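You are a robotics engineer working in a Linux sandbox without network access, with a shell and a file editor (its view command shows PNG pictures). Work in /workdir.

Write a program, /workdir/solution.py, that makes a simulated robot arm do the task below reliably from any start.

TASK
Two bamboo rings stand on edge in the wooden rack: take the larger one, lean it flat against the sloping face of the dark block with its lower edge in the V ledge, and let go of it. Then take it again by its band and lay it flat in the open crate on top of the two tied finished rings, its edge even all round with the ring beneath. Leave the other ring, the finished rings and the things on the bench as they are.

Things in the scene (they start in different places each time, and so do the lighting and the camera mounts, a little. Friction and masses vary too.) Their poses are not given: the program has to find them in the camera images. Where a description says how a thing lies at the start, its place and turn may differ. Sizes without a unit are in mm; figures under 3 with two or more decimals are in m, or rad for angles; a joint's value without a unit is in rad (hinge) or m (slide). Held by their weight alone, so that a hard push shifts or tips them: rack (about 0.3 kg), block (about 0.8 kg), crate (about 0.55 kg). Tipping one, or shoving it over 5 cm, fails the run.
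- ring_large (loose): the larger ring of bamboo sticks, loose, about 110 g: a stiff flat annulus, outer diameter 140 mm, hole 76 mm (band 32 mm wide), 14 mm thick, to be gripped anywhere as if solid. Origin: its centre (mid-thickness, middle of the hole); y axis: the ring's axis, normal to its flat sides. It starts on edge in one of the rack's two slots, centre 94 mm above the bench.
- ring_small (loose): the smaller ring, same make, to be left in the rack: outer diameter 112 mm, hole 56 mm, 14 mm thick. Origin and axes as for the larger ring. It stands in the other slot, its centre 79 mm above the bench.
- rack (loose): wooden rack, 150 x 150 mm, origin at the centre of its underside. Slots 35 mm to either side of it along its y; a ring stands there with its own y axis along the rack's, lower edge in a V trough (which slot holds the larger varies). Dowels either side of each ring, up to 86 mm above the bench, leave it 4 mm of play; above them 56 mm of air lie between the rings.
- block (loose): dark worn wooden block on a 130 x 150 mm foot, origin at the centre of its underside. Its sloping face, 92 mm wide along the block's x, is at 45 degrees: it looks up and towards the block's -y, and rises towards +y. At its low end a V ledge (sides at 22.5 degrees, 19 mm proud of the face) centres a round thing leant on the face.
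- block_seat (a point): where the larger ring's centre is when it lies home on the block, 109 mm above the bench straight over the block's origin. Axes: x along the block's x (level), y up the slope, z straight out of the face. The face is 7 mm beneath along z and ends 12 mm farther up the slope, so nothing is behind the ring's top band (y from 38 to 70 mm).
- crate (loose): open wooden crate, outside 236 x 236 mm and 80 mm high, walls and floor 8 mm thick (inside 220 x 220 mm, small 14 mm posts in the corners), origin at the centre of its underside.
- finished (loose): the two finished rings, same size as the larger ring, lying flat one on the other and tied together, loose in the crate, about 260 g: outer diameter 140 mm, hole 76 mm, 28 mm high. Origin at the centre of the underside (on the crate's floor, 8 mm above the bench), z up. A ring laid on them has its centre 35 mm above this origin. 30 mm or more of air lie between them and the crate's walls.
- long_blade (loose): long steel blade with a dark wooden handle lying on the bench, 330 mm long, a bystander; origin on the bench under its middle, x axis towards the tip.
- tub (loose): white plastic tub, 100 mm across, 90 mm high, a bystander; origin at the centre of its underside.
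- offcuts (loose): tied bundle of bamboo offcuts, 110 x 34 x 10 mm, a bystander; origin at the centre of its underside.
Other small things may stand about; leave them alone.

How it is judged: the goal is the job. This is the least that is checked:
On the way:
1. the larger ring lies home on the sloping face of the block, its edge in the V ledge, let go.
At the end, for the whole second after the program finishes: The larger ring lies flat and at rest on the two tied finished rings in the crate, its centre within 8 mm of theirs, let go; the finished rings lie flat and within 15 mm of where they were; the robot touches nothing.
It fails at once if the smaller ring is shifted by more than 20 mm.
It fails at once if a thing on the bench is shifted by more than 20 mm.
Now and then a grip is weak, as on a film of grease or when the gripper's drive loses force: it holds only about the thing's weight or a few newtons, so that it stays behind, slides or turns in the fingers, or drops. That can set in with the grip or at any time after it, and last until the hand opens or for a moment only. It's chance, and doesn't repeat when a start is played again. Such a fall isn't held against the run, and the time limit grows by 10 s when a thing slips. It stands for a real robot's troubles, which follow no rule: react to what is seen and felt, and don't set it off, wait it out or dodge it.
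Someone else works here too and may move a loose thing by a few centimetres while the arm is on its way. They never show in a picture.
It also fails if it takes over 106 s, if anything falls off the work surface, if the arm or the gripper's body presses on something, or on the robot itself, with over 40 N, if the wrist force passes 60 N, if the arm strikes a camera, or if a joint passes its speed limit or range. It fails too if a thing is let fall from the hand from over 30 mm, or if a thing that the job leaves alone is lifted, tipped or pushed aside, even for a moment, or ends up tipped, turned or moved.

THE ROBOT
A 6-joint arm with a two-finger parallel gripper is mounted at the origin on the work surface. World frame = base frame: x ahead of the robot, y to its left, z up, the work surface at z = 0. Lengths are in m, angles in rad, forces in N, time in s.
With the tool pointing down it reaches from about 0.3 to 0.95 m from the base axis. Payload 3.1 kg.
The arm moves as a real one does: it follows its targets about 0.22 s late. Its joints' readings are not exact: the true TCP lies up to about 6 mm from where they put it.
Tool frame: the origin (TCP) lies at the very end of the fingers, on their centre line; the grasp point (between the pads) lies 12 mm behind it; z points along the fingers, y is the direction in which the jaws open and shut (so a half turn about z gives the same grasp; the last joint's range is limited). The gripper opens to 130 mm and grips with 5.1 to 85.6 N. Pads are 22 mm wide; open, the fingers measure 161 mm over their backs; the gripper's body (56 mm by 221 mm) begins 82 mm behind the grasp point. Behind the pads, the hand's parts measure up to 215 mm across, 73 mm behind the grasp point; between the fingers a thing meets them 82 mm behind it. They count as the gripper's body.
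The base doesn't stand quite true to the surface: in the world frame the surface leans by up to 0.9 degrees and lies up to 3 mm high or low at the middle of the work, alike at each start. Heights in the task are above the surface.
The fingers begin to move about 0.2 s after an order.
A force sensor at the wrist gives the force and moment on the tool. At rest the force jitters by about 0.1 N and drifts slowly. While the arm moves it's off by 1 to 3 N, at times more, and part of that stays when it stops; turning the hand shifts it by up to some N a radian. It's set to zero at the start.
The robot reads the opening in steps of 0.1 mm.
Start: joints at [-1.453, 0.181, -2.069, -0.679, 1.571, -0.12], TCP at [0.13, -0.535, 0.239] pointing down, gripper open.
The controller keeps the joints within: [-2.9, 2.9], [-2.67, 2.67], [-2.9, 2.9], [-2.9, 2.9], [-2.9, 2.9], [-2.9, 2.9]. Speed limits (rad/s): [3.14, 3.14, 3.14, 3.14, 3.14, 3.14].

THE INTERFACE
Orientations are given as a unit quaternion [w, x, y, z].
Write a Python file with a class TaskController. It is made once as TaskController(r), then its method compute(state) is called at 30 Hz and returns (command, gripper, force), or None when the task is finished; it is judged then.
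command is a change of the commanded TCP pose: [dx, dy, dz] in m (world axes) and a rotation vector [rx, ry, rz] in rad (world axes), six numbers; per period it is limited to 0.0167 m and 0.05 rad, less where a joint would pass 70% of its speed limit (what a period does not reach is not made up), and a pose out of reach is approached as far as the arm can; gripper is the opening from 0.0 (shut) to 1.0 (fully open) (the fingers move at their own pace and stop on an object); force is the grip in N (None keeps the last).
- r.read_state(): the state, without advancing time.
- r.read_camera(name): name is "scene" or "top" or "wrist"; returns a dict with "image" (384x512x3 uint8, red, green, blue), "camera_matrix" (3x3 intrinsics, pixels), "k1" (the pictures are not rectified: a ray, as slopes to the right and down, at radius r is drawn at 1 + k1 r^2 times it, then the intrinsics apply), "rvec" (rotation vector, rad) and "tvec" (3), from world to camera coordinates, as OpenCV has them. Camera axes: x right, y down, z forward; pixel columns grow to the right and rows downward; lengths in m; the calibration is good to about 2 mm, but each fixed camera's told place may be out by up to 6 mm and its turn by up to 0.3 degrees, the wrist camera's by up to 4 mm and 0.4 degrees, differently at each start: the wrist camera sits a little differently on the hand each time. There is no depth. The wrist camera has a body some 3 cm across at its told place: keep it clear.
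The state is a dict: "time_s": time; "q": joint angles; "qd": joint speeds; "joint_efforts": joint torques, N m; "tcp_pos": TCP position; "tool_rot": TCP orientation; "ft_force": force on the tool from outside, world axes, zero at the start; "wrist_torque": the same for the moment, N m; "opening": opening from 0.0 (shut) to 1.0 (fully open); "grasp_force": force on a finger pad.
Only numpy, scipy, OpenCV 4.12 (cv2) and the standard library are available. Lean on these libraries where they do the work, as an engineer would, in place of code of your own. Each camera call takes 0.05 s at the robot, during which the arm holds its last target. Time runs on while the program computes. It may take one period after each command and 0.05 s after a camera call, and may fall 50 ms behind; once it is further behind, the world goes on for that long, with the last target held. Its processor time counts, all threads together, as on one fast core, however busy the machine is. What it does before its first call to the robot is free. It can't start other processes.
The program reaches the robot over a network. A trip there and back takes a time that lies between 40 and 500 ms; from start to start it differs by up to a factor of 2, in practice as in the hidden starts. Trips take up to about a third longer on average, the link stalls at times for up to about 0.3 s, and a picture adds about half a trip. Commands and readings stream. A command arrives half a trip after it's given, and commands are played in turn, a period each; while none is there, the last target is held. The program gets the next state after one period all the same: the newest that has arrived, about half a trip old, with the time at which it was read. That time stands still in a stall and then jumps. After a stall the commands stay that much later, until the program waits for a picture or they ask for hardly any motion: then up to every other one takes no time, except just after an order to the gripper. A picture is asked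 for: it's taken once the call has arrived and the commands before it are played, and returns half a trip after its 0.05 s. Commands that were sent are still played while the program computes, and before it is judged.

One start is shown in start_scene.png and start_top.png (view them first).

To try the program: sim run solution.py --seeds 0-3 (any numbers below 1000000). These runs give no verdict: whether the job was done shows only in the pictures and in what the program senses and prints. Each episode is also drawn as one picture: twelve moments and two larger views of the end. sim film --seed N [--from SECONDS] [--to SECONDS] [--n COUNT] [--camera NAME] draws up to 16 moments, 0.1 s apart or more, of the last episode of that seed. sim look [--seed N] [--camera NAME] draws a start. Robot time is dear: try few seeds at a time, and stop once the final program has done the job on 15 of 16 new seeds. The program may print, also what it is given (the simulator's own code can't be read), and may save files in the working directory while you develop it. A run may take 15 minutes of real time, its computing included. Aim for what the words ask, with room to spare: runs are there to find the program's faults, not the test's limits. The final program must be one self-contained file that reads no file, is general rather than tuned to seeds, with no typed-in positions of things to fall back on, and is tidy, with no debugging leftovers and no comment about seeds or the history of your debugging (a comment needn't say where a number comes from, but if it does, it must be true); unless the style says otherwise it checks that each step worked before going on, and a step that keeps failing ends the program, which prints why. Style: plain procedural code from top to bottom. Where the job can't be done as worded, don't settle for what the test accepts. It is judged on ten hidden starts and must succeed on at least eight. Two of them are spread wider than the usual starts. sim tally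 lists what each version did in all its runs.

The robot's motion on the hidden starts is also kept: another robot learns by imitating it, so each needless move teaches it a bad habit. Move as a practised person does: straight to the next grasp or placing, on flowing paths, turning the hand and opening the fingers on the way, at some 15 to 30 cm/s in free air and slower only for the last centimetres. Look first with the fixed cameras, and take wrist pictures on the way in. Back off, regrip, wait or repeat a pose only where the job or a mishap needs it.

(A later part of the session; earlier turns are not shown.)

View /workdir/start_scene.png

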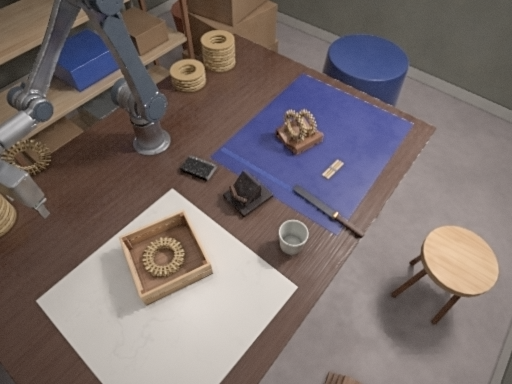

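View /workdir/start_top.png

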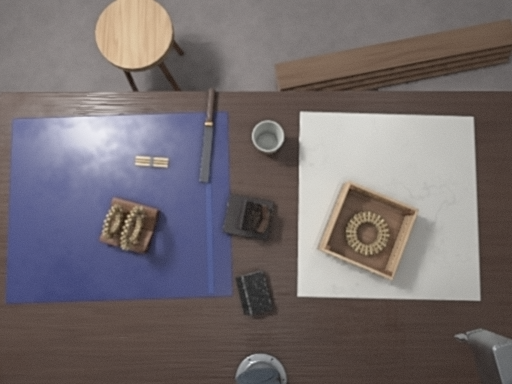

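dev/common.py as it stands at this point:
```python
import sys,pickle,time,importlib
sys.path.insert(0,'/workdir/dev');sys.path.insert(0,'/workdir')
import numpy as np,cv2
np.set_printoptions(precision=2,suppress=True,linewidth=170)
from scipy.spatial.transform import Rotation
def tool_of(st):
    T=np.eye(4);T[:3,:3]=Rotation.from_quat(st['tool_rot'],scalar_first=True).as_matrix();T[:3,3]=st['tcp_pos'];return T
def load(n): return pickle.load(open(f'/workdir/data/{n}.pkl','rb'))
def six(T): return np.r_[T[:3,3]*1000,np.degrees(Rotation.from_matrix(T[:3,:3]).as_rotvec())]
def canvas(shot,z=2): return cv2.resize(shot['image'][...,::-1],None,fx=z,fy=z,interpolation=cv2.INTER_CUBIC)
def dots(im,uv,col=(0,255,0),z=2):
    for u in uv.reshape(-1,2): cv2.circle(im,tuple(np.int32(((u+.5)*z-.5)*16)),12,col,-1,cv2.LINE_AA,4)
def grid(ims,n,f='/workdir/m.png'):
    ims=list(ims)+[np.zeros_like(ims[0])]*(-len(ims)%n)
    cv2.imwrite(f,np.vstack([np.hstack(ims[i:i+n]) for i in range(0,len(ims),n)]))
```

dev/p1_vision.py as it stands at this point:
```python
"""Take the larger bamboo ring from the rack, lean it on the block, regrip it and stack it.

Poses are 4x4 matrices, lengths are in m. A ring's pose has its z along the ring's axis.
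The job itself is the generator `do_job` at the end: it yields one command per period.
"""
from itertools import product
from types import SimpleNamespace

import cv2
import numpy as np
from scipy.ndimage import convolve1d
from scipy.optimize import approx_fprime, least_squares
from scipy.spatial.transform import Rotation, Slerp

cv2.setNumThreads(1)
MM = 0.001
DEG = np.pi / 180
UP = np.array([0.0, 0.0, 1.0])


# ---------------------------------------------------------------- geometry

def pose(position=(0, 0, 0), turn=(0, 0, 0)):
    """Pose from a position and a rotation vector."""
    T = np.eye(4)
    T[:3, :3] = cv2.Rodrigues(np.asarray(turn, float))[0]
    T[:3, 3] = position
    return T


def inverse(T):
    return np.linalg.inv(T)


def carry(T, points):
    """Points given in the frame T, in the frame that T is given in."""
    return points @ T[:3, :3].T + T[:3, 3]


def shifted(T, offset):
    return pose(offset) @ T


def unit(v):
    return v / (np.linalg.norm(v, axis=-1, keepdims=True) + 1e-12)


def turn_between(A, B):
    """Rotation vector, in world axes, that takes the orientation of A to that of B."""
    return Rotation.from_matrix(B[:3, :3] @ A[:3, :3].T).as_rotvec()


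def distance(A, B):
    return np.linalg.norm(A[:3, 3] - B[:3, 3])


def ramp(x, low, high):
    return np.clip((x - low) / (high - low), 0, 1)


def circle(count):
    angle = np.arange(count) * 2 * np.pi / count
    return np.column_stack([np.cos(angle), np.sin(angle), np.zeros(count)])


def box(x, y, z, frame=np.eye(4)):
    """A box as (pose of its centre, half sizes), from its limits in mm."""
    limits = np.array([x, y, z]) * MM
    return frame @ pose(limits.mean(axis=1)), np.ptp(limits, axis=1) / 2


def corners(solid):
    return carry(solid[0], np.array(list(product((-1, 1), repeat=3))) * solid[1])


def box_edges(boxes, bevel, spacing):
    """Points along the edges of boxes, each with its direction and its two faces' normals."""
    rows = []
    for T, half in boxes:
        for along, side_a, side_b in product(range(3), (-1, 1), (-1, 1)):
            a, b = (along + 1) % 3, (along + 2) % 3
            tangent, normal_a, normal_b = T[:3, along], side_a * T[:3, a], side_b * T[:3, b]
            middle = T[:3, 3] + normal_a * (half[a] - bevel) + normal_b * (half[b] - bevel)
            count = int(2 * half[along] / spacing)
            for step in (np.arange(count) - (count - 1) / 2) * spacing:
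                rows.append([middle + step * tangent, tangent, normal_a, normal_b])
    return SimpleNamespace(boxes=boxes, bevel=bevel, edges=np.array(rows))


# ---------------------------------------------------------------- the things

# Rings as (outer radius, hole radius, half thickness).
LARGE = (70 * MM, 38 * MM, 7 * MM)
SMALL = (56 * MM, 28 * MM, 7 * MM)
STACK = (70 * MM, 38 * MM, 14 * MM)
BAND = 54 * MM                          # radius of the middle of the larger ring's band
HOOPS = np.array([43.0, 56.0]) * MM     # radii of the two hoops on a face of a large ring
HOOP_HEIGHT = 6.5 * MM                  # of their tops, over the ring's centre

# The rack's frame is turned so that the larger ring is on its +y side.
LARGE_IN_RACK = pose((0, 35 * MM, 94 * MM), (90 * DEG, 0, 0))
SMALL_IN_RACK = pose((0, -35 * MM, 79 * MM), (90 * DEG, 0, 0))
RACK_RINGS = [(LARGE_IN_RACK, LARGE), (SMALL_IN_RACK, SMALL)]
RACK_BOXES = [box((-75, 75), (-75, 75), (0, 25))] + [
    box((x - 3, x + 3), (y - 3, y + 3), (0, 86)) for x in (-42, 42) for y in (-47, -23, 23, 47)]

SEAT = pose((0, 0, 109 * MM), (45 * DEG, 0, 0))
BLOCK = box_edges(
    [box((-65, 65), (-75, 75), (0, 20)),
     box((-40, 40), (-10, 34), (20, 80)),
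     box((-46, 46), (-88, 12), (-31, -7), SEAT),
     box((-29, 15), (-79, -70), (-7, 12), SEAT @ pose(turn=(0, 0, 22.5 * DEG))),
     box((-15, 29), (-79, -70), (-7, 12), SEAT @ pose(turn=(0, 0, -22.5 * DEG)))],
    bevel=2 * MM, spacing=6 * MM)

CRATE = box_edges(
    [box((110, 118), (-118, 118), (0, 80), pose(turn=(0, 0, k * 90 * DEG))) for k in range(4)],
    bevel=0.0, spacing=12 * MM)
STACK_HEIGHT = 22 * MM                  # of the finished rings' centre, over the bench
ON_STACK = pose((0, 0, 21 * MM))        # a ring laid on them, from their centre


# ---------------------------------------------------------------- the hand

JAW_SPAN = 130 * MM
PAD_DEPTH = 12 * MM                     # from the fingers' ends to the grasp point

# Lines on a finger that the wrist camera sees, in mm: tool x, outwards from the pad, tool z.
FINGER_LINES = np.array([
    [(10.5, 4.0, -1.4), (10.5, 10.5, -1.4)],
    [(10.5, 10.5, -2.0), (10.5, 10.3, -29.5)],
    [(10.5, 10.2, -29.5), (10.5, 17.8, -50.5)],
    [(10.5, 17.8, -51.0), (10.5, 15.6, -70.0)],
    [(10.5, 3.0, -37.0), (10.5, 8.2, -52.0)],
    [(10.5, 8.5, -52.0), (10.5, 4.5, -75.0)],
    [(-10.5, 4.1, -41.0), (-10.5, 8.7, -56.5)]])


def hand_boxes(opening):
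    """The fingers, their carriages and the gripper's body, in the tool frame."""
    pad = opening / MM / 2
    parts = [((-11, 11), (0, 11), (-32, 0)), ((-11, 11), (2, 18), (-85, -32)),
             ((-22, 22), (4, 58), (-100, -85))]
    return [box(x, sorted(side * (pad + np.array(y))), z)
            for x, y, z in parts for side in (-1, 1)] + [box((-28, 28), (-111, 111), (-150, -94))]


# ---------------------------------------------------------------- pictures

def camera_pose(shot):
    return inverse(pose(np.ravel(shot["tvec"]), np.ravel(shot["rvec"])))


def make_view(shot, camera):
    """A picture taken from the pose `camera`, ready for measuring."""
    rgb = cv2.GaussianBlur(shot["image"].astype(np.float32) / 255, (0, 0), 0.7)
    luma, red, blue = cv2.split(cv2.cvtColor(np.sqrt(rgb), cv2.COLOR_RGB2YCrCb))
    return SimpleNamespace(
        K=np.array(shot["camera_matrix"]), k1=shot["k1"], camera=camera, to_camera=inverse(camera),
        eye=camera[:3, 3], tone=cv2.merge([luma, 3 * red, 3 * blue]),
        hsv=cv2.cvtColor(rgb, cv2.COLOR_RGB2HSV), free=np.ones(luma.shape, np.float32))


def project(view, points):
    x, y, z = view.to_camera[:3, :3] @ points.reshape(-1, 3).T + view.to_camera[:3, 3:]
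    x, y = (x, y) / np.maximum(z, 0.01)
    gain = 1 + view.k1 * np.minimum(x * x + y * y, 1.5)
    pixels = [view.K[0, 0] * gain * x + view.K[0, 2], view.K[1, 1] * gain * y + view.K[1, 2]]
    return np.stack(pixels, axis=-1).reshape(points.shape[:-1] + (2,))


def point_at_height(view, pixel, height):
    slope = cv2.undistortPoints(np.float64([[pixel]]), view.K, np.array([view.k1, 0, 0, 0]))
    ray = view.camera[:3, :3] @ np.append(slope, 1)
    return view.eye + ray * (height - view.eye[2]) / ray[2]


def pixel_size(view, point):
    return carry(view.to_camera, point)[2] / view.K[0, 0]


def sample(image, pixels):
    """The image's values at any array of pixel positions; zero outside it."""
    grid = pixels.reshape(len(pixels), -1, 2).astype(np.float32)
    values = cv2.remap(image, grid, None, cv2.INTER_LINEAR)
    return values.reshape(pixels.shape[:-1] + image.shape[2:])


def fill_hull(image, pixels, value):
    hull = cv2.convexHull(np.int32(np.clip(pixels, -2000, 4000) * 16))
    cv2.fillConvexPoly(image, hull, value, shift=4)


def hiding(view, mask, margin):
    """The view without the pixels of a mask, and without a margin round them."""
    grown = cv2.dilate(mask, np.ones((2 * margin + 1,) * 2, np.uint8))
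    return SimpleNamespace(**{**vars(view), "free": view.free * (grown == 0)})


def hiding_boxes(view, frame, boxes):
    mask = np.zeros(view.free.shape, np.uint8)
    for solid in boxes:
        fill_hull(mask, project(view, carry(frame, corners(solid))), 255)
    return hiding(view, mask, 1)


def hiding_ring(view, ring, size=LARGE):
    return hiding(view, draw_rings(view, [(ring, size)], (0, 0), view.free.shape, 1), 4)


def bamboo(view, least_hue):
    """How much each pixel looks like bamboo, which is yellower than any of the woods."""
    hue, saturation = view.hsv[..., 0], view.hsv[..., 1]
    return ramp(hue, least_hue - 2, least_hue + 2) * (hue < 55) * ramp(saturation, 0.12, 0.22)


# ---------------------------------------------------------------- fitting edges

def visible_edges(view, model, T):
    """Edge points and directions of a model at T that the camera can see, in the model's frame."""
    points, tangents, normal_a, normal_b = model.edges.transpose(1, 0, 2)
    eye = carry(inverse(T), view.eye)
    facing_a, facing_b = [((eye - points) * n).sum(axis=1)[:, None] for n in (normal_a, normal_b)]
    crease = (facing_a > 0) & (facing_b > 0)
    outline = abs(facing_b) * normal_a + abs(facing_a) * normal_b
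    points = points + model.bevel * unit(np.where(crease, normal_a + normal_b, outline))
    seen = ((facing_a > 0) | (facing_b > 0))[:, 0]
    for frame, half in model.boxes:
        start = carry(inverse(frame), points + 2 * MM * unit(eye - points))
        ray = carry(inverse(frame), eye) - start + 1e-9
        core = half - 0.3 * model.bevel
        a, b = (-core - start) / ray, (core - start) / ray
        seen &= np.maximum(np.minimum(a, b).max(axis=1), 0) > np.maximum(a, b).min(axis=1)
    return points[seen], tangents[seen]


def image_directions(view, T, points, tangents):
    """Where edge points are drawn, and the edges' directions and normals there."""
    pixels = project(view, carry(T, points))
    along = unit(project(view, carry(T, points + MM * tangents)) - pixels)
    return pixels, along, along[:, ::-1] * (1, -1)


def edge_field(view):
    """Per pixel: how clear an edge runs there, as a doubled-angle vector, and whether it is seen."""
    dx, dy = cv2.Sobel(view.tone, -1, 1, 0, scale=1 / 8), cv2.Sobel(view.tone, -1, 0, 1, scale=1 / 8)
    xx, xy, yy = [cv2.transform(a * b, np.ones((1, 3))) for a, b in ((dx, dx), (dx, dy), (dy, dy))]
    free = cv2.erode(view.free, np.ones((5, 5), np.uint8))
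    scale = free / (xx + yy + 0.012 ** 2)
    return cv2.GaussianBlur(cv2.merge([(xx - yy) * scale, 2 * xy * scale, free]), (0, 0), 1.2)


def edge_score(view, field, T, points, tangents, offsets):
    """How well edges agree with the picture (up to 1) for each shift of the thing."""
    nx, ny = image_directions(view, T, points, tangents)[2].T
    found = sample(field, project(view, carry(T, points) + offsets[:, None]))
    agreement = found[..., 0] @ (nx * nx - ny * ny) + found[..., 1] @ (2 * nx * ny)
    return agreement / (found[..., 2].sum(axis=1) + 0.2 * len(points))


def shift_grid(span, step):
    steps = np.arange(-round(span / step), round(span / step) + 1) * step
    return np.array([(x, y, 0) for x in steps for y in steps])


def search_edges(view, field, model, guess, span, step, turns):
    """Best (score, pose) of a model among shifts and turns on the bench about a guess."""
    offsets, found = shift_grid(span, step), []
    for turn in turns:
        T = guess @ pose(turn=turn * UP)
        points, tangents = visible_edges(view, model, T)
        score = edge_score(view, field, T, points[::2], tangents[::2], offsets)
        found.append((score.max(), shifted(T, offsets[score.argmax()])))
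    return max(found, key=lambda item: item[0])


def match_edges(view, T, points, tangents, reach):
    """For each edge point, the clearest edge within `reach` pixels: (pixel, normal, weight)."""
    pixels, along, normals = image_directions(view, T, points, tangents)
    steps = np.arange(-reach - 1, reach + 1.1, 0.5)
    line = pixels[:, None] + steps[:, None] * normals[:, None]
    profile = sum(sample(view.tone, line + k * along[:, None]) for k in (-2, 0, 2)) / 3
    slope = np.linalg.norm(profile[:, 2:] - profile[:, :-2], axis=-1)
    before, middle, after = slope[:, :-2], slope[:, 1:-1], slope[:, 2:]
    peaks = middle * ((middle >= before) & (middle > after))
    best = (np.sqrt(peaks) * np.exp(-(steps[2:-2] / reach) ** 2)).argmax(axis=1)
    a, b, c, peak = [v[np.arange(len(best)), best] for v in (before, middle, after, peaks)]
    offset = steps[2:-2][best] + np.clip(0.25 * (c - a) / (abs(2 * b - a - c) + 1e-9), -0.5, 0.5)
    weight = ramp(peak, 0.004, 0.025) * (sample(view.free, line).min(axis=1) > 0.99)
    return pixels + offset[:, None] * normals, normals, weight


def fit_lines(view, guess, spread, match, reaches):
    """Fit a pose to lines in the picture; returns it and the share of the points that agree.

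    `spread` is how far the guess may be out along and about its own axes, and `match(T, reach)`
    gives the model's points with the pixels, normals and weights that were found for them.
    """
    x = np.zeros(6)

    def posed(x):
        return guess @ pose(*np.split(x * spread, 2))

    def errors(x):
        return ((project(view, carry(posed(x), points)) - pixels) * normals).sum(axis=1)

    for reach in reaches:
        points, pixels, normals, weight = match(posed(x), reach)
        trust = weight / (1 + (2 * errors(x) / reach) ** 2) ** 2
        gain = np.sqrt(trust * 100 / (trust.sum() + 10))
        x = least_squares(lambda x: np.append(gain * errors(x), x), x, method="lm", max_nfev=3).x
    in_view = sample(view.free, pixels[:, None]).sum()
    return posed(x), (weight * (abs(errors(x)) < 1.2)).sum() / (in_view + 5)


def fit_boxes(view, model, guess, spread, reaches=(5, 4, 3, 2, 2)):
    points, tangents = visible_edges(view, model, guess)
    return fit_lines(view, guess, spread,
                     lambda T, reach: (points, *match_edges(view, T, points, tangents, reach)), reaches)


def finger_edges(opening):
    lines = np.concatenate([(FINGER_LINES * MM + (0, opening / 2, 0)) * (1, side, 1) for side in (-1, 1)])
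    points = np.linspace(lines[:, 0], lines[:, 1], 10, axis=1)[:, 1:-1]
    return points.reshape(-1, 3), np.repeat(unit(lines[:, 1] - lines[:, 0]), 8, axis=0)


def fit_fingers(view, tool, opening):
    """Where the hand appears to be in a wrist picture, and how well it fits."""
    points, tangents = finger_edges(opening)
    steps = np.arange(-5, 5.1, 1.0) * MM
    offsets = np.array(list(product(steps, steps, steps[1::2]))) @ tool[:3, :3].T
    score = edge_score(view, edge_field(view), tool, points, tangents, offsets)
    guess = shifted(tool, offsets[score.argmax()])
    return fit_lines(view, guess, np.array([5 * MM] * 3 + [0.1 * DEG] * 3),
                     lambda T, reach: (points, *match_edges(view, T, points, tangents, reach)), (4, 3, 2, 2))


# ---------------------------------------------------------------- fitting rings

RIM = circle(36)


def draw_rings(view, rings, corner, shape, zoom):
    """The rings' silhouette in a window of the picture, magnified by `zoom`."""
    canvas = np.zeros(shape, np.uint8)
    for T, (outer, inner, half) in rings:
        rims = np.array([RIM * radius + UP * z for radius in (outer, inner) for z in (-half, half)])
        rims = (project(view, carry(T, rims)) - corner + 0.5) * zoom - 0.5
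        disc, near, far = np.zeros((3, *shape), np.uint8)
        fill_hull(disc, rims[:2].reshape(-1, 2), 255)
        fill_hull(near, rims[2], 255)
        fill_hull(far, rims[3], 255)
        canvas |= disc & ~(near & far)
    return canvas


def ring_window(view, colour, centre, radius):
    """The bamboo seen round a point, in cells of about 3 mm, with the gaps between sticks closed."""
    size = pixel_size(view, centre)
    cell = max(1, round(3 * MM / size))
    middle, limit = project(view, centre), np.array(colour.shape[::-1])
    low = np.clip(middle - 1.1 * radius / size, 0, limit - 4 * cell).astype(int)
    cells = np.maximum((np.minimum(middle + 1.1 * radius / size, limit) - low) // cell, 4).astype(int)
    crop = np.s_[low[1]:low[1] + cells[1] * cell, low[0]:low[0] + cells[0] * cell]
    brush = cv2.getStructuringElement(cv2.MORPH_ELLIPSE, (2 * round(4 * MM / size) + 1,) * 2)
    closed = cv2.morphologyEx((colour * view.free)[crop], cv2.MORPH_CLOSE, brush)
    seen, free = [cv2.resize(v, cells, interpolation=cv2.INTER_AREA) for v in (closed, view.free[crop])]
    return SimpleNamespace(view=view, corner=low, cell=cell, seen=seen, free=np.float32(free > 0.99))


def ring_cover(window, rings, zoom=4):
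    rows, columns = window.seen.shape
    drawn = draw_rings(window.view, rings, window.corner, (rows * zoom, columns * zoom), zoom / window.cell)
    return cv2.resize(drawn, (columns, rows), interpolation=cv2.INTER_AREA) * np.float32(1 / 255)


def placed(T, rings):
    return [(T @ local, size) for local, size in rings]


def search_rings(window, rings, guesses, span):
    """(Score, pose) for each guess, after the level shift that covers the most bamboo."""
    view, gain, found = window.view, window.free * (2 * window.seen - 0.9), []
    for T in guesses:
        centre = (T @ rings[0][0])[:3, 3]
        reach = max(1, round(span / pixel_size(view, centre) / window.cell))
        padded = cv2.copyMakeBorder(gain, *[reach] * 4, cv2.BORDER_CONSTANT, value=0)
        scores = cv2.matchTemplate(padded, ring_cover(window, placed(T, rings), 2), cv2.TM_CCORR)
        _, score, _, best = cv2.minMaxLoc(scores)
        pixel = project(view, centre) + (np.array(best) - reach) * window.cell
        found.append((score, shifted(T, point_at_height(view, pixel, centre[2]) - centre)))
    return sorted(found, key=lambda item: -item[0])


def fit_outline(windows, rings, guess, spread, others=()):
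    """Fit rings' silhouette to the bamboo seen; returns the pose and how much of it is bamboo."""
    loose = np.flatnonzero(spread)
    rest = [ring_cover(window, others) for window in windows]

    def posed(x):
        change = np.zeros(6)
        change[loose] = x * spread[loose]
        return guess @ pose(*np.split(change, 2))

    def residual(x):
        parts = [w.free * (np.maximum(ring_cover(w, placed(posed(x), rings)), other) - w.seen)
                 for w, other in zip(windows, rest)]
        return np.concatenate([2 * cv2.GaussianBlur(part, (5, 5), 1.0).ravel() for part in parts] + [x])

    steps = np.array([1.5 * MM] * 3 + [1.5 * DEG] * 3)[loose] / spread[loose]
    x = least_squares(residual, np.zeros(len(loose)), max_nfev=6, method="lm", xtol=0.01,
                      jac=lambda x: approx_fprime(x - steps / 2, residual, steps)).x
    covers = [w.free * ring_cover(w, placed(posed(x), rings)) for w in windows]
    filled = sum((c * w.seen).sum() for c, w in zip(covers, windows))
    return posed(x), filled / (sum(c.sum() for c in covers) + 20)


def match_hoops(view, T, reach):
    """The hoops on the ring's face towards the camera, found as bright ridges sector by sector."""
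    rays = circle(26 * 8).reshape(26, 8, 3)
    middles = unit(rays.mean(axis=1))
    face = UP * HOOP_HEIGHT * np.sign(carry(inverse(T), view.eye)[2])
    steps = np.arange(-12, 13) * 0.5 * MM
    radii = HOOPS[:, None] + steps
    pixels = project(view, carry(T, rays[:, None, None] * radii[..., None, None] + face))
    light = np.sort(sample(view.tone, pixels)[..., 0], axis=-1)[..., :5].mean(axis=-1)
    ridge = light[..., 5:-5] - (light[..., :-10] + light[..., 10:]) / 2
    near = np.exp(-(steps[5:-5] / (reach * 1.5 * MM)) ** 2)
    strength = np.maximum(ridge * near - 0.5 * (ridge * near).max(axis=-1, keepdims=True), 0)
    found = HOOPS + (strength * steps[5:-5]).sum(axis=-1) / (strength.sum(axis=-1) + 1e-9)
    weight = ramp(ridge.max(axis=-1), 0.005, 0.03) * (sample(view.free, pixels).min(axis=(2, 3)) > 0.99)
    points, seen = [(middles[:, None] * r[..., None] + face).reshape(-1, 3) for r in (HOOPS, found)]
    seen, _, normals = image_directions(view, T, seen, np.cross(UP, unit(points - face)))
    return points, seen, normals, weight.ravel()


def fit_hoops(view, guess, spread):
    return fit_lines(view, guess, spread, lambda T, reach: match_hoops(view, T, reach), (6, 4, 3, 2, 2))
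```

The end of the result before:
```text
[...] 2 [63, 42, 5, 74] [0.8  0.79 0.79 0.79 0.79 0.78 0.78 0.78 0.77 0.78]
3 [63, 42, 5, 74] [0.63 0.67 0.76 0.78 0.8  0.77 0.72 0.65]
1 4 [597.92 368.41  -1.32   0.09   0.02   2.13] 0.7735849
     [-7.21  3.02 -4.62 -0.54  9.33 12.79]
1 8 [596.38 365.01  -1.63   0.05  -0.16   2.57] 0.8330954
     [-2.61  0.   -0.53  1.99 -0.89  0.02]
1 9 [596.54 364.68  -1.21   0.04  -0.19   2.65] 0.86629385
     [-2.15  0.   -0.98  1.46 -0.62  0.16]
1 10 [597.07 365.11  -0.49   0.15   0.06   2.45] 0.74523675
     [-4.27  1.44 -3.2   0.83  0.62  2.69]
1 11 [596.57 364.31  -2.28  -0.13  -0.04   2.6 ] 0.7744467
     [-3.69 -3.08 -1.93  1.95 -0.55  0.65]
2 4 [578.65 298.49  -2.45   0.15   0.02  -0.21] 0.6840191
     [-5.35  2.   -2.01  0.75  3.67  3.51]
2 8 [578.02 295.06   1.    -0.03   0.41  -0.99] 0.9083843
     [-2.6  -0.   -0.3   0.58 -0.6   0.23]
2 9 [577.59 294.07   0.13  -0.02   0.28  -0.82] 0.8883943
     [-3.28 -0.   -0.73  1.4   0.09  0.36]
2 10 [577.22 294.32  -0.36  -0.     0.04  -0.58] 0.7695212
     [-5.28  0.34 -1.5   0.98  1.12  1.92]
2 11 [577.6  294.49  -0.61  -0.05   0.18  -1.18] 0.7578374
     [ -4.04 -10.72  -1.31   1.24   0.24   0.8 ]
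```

```bash
cd /workdir/dev; export OMP_NUM_THREADS=1; python3 - <<'E'
s=open('p1_vision.py').read()
s=s.replace("[43.0, 56.0]","[44.0, 56.0]")
a=s.index('RACK_BOXES');b=s.index('SEAT = ')
s=s[:a]+'''HALF_TURN = pose(turn=(0, 0, np.pi))
TROUGH_SIDE = pose((0, 0, 18.2 * MM), (0, -22.5 * DEG, 0))
RACK = box_edges(
    [box((-75, 75), (-75, 75), (0, 7))]
    + [box((63, 74.5), (-75, 75), (7, 42), side) for side in (np.eye(4), HALF_TURN)]
    + [box((0, 68), (-75, 75), (-6, 0), side @ TROUGH_SIDE) for side in (np.eye(4), HALF_TURN)],
    bevel=0.0, spacing=6 * MM)
DOWELS = [box((x - 3, x + 3), (y - 3, y + 3), (0, 86)) for x in (-42, 42) for y in (-47, -23, 23, 47)]

'''+s[b:]
s=s.replace('''BAND = 54''','''RAGGED = np.array([-2.5, 0.5, -0.7]) * MM   # the sticks' mean outline against those sizes
BAND = 54''')
s=s.replace('''    drawn = draw_rings(window.view, rings,''','''    rings = [(T, size + RAGGED) for T, size in rings]
    drawn = draw_rings(window.view, rings,''')
a=s.index('def bamboo');b=s.index('# ---------------------------------------------------------------- fitting edges')
s=s[:a]+'''def bamboo(view, crate=None):
    """How much each pixel looks like bamboo: yellower than the woods, of which the crate's is nearest."""
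    hue, saturation = view.hsv[..., 0], view.hsv[..., 1]
    least_hue = np.full(hue.shape, 29, np.float32)
    if crate is not None:
        walls = np.vstack([corners(wall) for wall in CRATE.boxes])
        fill_hull(least_hue, project(view, carry(crate, walls)), 33)
    return ramp(hue - least_hue, -1.5, 1.5) * (hue < 55) * ramp(saturation, 0.12, 0.22)


'''+s[b:]
a=s.index('def ring_window');b=s.index('def match_hoops')
s=s[:a]+'''def ring_window(view, colour, centre, radius, others=()):
    """The bamboo seen round a point, in cells of about 3 mm, and what other rings account for."""
    size = pixel_size(view, centre)
    cell = max(1, round(3 * MM / size))
    middle, limit = project(view, centre), np.array(colour.shape[::-1])
    low = np.clip(middle - radius / size, 0, limit - 8 * cell).astype(int)
    cells = np.maximum((np.minimum(middle + radius / size, limit) - low) // cell, 8).astype(int)
    crop = np.s_[low[1]:low[1] + cells[1] * cell, low[0]:low[0] + cells[0] * cell]
    brush = cv2.getStructuringElement(cv2.MORPH_ELLIPSE, (2 * round(4 * MM / size) + 1,) * 2)
    gaps_closed = cv2.morphologyEx((colour * view.free)[crop], cv2.MORPH_CLOSE, brush)
    seen, free = [cv2.resize(v, cells, interpolation=cv2.INTER_AREA) for v in (gaps_closed, view.free[crop])]
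    window = SimpleNamespace(view=view, corner=low, cell=cell, seen=seen, free=np.float32(free > 0.99))
    window.others = ring_cover(window, others)
    return window


def ring_cover(window, rings, zoom=4):
    rows, columns = window.seen.shape
    rings = [(T, size + RAGGED) for T, size in rings]
    drawn = draw_rings(window.view, rings, window.corner, (rows * zoom, columns * zoom), zoom / window.cell)
    return cv2.resize(drawn, (columns, rows), interpolation=cv2.INTER_AREA) * np.float32(1 / 255)


def placed(T, parts):
    return [(T @ local, size) for local, size in parts]


def bamboo_gain(window):
    """What it is worth to cover each cell with a ring."""
    return window.free * (1 - window.others) * (2 * window.seen - 0.9)


def search_rings(window, rings, guesses, span):
    """(Score, pose) for each guess after the level shift that covers the most bamboo, best first."""
    view, gain, found = window.view, bamboo_gain(window), []
    for T in guesses:
        centre = (T @ rings[0][0])[:3, 3]
        reach = max(1, round(span / pixel_size(view, centre) / window.cell))
        padded = cv2.copyMakeBorder(gain, *[reach] * 4, cv2.BORDER_CONSTANT, value=0)
        scores = cv2.matchTemplate(padded, ring_cover(window, placed(T, rings), 2), cv2.TM_CCORR)
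        _, score, _, best = cv2.minMaxLoc(scores)
        pixel = project(view, centre) + (np.array(best) - reach) * window.cell
        found.append((score, shifted(T, point_at_height(view, pixel, centre[2]) - centre)))
    return sorted(found, key=lambda item: -item[0])


def fit_outline(window, rings, guess, spread):
    """Fit rings' silhouette to the bamboo seen; returns the pose and how much of it is bamboo."""
    loose = np.flatnonzero(spread)

    def posed(x):
        change = np.zeros(6)
        change[loose] = x * spread[loose]
        return guess @ pose(*np.split(change, 2))

    def residual(x):
        drawn = np.maximum(ring_cover(window, placed(posed(x), rings)), window.others)
        return np.append(2 * cv2.GaussianBlur(window.free * (drawn - window.seen), (5, 5), 1.0), x)

    steps = spreads(1.5, 1.5, 1.5, 1.5, 1.5, 1.5)[loose] / spread[loose]
    x = least_squares(residual, np.zeros(len(loose)), max_nfev=6, method="lm", xtol=0.01,
                      jac=lambda x: approx_fprime(x - steps / 2, residual, steps)).x
    cover = window.free * ring_cover(window, placed(posed(x), rings))
    return posed(x), (cover * window.seen).sum() / (cover.sum() + 10)


def hoop_face(view, T):
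    return UP * HOOP_HEIGHT * np.sign(carry(inverse(T), view.eye)[2])


def search_hoops(view, T, span):
    """The shift of a ring in its own plane that puts its hoops on the brightest ridges."""
    radii = HOOPS[:, None] + np.array([-3, 0, 3]) * MM
    points = circle(60)[:, None, None] * radii[..., None] + hoop_face(view, T)
    offsets = shift_grid(span, 1.5 * MM)
    pixels = project(view, carry(T, points) + (offsets @ T[:3, :3].T)[:, None, None, None])
    light, free = sample(view.tone[..., 0], pixels), sample(view.free, pixels).min(axis=-1)
    ridge = np.clip(light[..., 1] - (light[..., 0] + light[..., 2]) / 2, -0.08, 0.08)
    return T @ pose(offsets[(ridge * free).sum(axis=(1, 2)).argmax()])


'''+s[b:]
s=s.replace("face = UP * HOOP_HEIGHT * np.sign(carry(inverse(T), view.eye)[2])\n    steps","face = hoop_face(view, T)\n    steps")
s=s.replace('''def fit_hoops(view, guess, spread):
    return fit_lines(view, guess, spread, lambda''','''def fit_hoops(view, guess, spread, span=6 * MM):
    return fit_lines(view, search_hoops(view, guess, span), spread,
                     lambda''')
s=s.replace('''def circle(count)''','''def spreads(*values):
    """How far a pose may be out: mm along its own axes, then degrees about them."""
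    return np.array(values) * np.repeat([MM, DEG], 3)


def axis_angle(A, B):
    """Angle between the axes of two rings, either way round."""
    return np.arccos(min(1.0, abs(A[:3, 2] @ B[:3, 2])))


def circle(count)''')
s=s.replace("np.array([5 * MM] * 3 + [0.1 * DEG] * 3)","spreads(5, 5, 5, 0.1, 0.1, 0.1)")
s=s.replace('''# The rack's frame''','''ONE_RING = [(np.eye(4), LARGE)]
ONE_STACK = [(np.eye(4), STACK)]

# The rack's frame''')
s=s.replace('''UP = np.array([0.0, 0.0, 1.0])
''','''UP = np.array([0.0, 0.0, 1.0])


class JobFailed(Exception):
    """A step cannot be done; the message says why."""
''')
open('p1_vision.py','w').write(s)
E
cat > p2_scene.py <<'E'


# ---------------------------------------------------------------- finding the things

def peaks(view, feature, width, height, count):
    """Places within the arm's reach where a feature is densest over `width`, densest first."""
    size = max(3, round(width / pixel_size(view, point_at_height(view, view.K[:2, 2], height))))
    rays = circle(72)
    rays = rays[rays[:, 0] > 0.25]
    rays = rays[np.argsort(rays[:, 1])]
    border = np.vstack([0.25 * rays, 0.97 * rays[::-1]]) + height * UP
    in_reach = cv2.fillPoly(np.zeros(feature.shape, np.uint8), [np.int32(project(view, border))], 1)
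    density = cv2.GaussianBlur(np.float32(feature), (0, 0), size / 3) * in_reach
    found = []
    for _ in range(count):
        pixel = cv2.minMaxLoc(density)[3]
        found.append(point_at_height(view, pixel, height))
        cv2.circle(density, pixel, size, 0, -1)
    return found


def on_bench(point, turn=0.0):
    return pose((point[0], point[1], 0), turn * UP)


def find_crate(top, field):
    """The crate and the finished rings in it: a yellow annulus with four walls round it."""
    yellow = ramp(top.hsv[..., 0], 27, 37) * (top.hsv[..., 0] < 55) * ramp(top.hsv[..., 1], 0.12, 0.22)
    found = []
    for point in peaks(top, yellow, 140 * MM, STACK_HEIGHT, 3):
        score, crate = search_edges(top, field, CRATE, on_bench(point), 45 * MM, 3 * MM,
                                    np.arange(-45, 45, 5) * DEG)
        found.append((score, crate))
    crate, quality = fit_boxes(top, CRATE, max(found, key=lambda item: item[0])[1],
                               spreads(5, 5, 1, 0.1, 0.1, 3), (2, 2))
    stack = pose(crate[:3, 3] + STACK_HEIGHT * UP)
    window = ring_window(top, bamboo(top, crate), stack[:3, 3], 105 * MM)
    stack = search_rings(window, ONE_STACK, [stack], 25 * MM)[0][1]
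    stack, filled = fit_outline(window, ONE_STACK, stack, spreads(5, 5, 0, 0, 0, 0))
    if quality < 0.3 or filled < 0.4:
        raise JobFailed("the crate with the finished rings is not in the top picture")
    return crate, stack


def without_rings(view, rack):
    for T, size in placed(rack, RACK_RINGS):
        view = hiding_ring(view, T, size)
    return view


def find_rack(top, crate):
    """The rack, from the two rings standing in it."""
    top = hiding_boxes(top, crate, [box((-122, 122), (-122, 122), (0, 82))])
    colour, found = bamboo(top) * top.free, []
    for point in peaks(top, colour, 140 * MM, 90 * MM, 2):
        window = ring_window(top, colour, point, 130 * MM)
        guesses = [on_bench(point, turn) for turn in np.arange(0, 360, 10) * DEG]
        found.append((*search_rings(window, RACK_RINGS, guesses, 45 * MM)[0], window))
    _, rack, window = max(found, key=lambda item: item[0])
    rack, filled = fit_outline(window, RACK_RINGS, rack, spreads(8, 8, 0, 0, 0, 8))
    if filled < 0.3:
        raise JobFailed("the rack with its two rings is not in the top picture")
    return rack


def find_block(top, field, scene):
    """The block: the dark grey patch whose edges fit its shape in both fixed pictures."""
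    dark = ramp(-top.hsv[..., 1], -0.32, -0.18) * ramp(-top.hsv[..., 2], -0.55, -0.35)
    scene_field, found = edge_field(scene), []
    for point in peaks(top, dark, 120 * MM, 40 * MM, 3):
        for turn in np.arange(0, 360, 7.5) * DEG:
            score, block = search_edges(top, field, BLOCK, on_bench(point, turn), 32 * MM, 4 * MM, [0])
            found.append((score, block))
    found = sorted(found, key=lambda item: -item[0])[:12]
    scores = [score + search_edges(scene, scene_field, BLOCK, block, 20 * MM, 4 * MM, [0])[0]
              for score, block in found]
    if max(scores) < 0.25:
        raise JobFailed("the block is not in the fixed pictures")
    block = found[np.argmax(scores)][1]
    return fit_boxes(top, BLOCK, block, spreads(4, 4, 1, 0.1, 0.1, 3), (2, 2))[0]


def find_things(top, scene):
    field = edge_field(top)
    crate, stack = find_crate(top, field)
    rack = find_rack(top, crate)
    return SimpleNamespace(crate=crate, stack=stack, rack=rack, ring=rack @ LARGE_IN_RACK,
                           block=find_block(top, field, scene))
E
cat > coarse.py <<'E'
from common import *
exec(open('p1_vision.py').read()+open('p2_scene.py').read())
ims=[]
for s in range(24):
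    d=load(f'st_{s}');t=time.time();top,scene=[make_view(d[n],camera_pose(d[n])) for n in('top','scene')]
    w=find_things(top,scene);t=time.time()-t;f=edge_field(top);g=edge_field(scene)
    print(s,round(t,2),*[six(getattr(w,k))[[0,1,5]].round(0) for k in('rack','block','crate','stack')],np.array([search_edges(top,f,BLOCK,w.block,.004,.002,[0])[0],search_edges(scene,g,BLOCK,w.block,.02,.004,[0])[0],search_edges(scene,g,BLOCK,w.block@HALF_TURN,.02,.004,[0])[0],fit_boxes(top,CRATE,w.crate,spreads(1,1,1,.1,.1,1),(2,))[1]]))
    im=canvas(d['top'])
    for m,T in((BLOCK,w.block),(CRATE,w.crate),(RACK,w.rack)): dots(im,project(top,carry(T,visible_edges(top,m,T)[0][::2])))
    dots(im,project(top,carry(w.ring,RIM*.07)),(0,0,255));dots(im,project(top,carry(w.stack,RIM*.07+UP*.014)),(0,0,255));ims.append(im[260:560,160:860])
grid(ims,3)
E
python3 coarse.py
```

View /workdir/m.png

```text
0 0.62 [501. 324. 158.] [569.  -9.   7.] [ 539. -308.  -10.] [ 536. -305.    0.] [0.36 0.43 0.22 0.64]
1 0.58 [597. 368.   4.] [598.  34.  -8.] [ 588. -385.    5.] [ 583. -377.    0.] [0.33 0.41 0.21 0.6 ]
2 0.64 [586. 292.  -0.] [513.  94.  -1.] [ 571. -187.    4.] [ 572. -187.    0.] [0.34 0.44 0.19 0.52]
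3 0.61 [411. 378.  22.] [586. 118.   8.] [ 614. -227.    9.] [ 615. -219.    0.] [0.37 0.49 0.25 0.65]
4 0.59 [ 486.  366. -176.] [606.   5.  16.] [ 450. -271.  -15.] [ 440. -260.    0.] [0.32 0.41 0.26 0.6 ]
5 0.59 [590. 317.   6.] [428. -12.   9.] [ 560. -293.   -5.] [ 552. -279.    0.] [0.32 0.37 0.2  0.59]
6 0.6 [473. 401. -17.] [450. -54.   8.] [ 646. -230.   35.] [ 640. -230.    0.] [0.27 0.42 0.18 0.61]
7 0.7 [ 444.  279. -172.] [557. -77.  -0.] [ 564. -371.  -10.] [ 554. -368.    0.] [0.37 0.44 0.23 0.65]
8 0.6 [ 389.  447. -146.] [498.  30.   8.] [ 529. -245.   -1.] [ 531. -237.    0.] [0.36 0.43 0.2  0.67]
9 0.72 [ 467.  243. -178.] [513.  36.  14.] [ 591. -224.  -15.] [ 584. -225.    0.] [0.32 0.41 0.22 0.78]
10 0.61 [ 592.  386. -173.] [491.  61.   9.] [ 527. -387.  -15.] [ 531. -390.    0.] [0.32 0.39 0.2  0.75]
11 0.66 [ 467.  414. -180.] [475. -71.  -9.] [ 442. -394.    6.] [ 433. -383.    0.] [0.37 0.41 0.23 0.63]
12 0.61 [407. 367. 173.] [480. -60.  -1.] [ 627. -337.  -15.] [ 623. -331.    0.] [0.3  0.39 0.22 0.62]
13 0.69 [596. 330.   3.] [555. -71.   8.] [ 506. -342.    0.] [ 508. -339.    0.] [0.3  0.43 0.21 0.59]
14 0.62 [466. 233.  24.] [557.  29.  -1.] [ 576. -351.   15.] [ 573. -357.    0.] [0.29 0.42 0.21 0.58]
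15 0.62 [497. 328. 161.] [649. -59. -15.] [ 528. -408.    4.] [ 534. -405.    0.] [0.28 0.4  0.23 0.56]
16 0.69 [546. 278. 151.] [574. -23.  14.] [ 612. -251.   10.] [ 608. -257.    0.] [0.36 0.44 0.25 0.74]
17 0.61 [ 571.  301. -179.] [487.  47.   9.] [ 508. -370.    4.] [ 502. -373.    0.] [0.33 0.48 0.21 0.58]
18 0.66 [430. 384. -22.] [429. -14.  14.] [ 436. -377.  -31.] [ 435. -382.    0.] [0.32 0.37 0.18 0.74]
19 0.72 [601. 324. 141.] [600.  34.   7.] [ 553. -399.   -5.] [ 560. -388.    0.] [0.33 0.47 0.24 0.69]
20 0.61 [553. 248.  -5.] [481.  53. -13.] [ 489. -200.  -16.] [ 494. -201.    0.] [0.33 0.4  0.24 0.65]
21 0.72 [495. 210. -38.] [574. -52.   8.] [ 578. -343.   25.] [ 570. -338.    0.] [0.36 0.47 0.24 0.66]
22 0.62 [539. 185.  13.] [427. -54.  -7.] [ 579. -336.   11.] [ 584. -330.    0.] [0.32 0.37 0.17 0.66]
23 0.71 [593. 308.  -8.] [418. 123.  -5.] [ 603. -234.   20.] [ 611. -236.    0.] [0.37 0.43 0.18 0.61]
```

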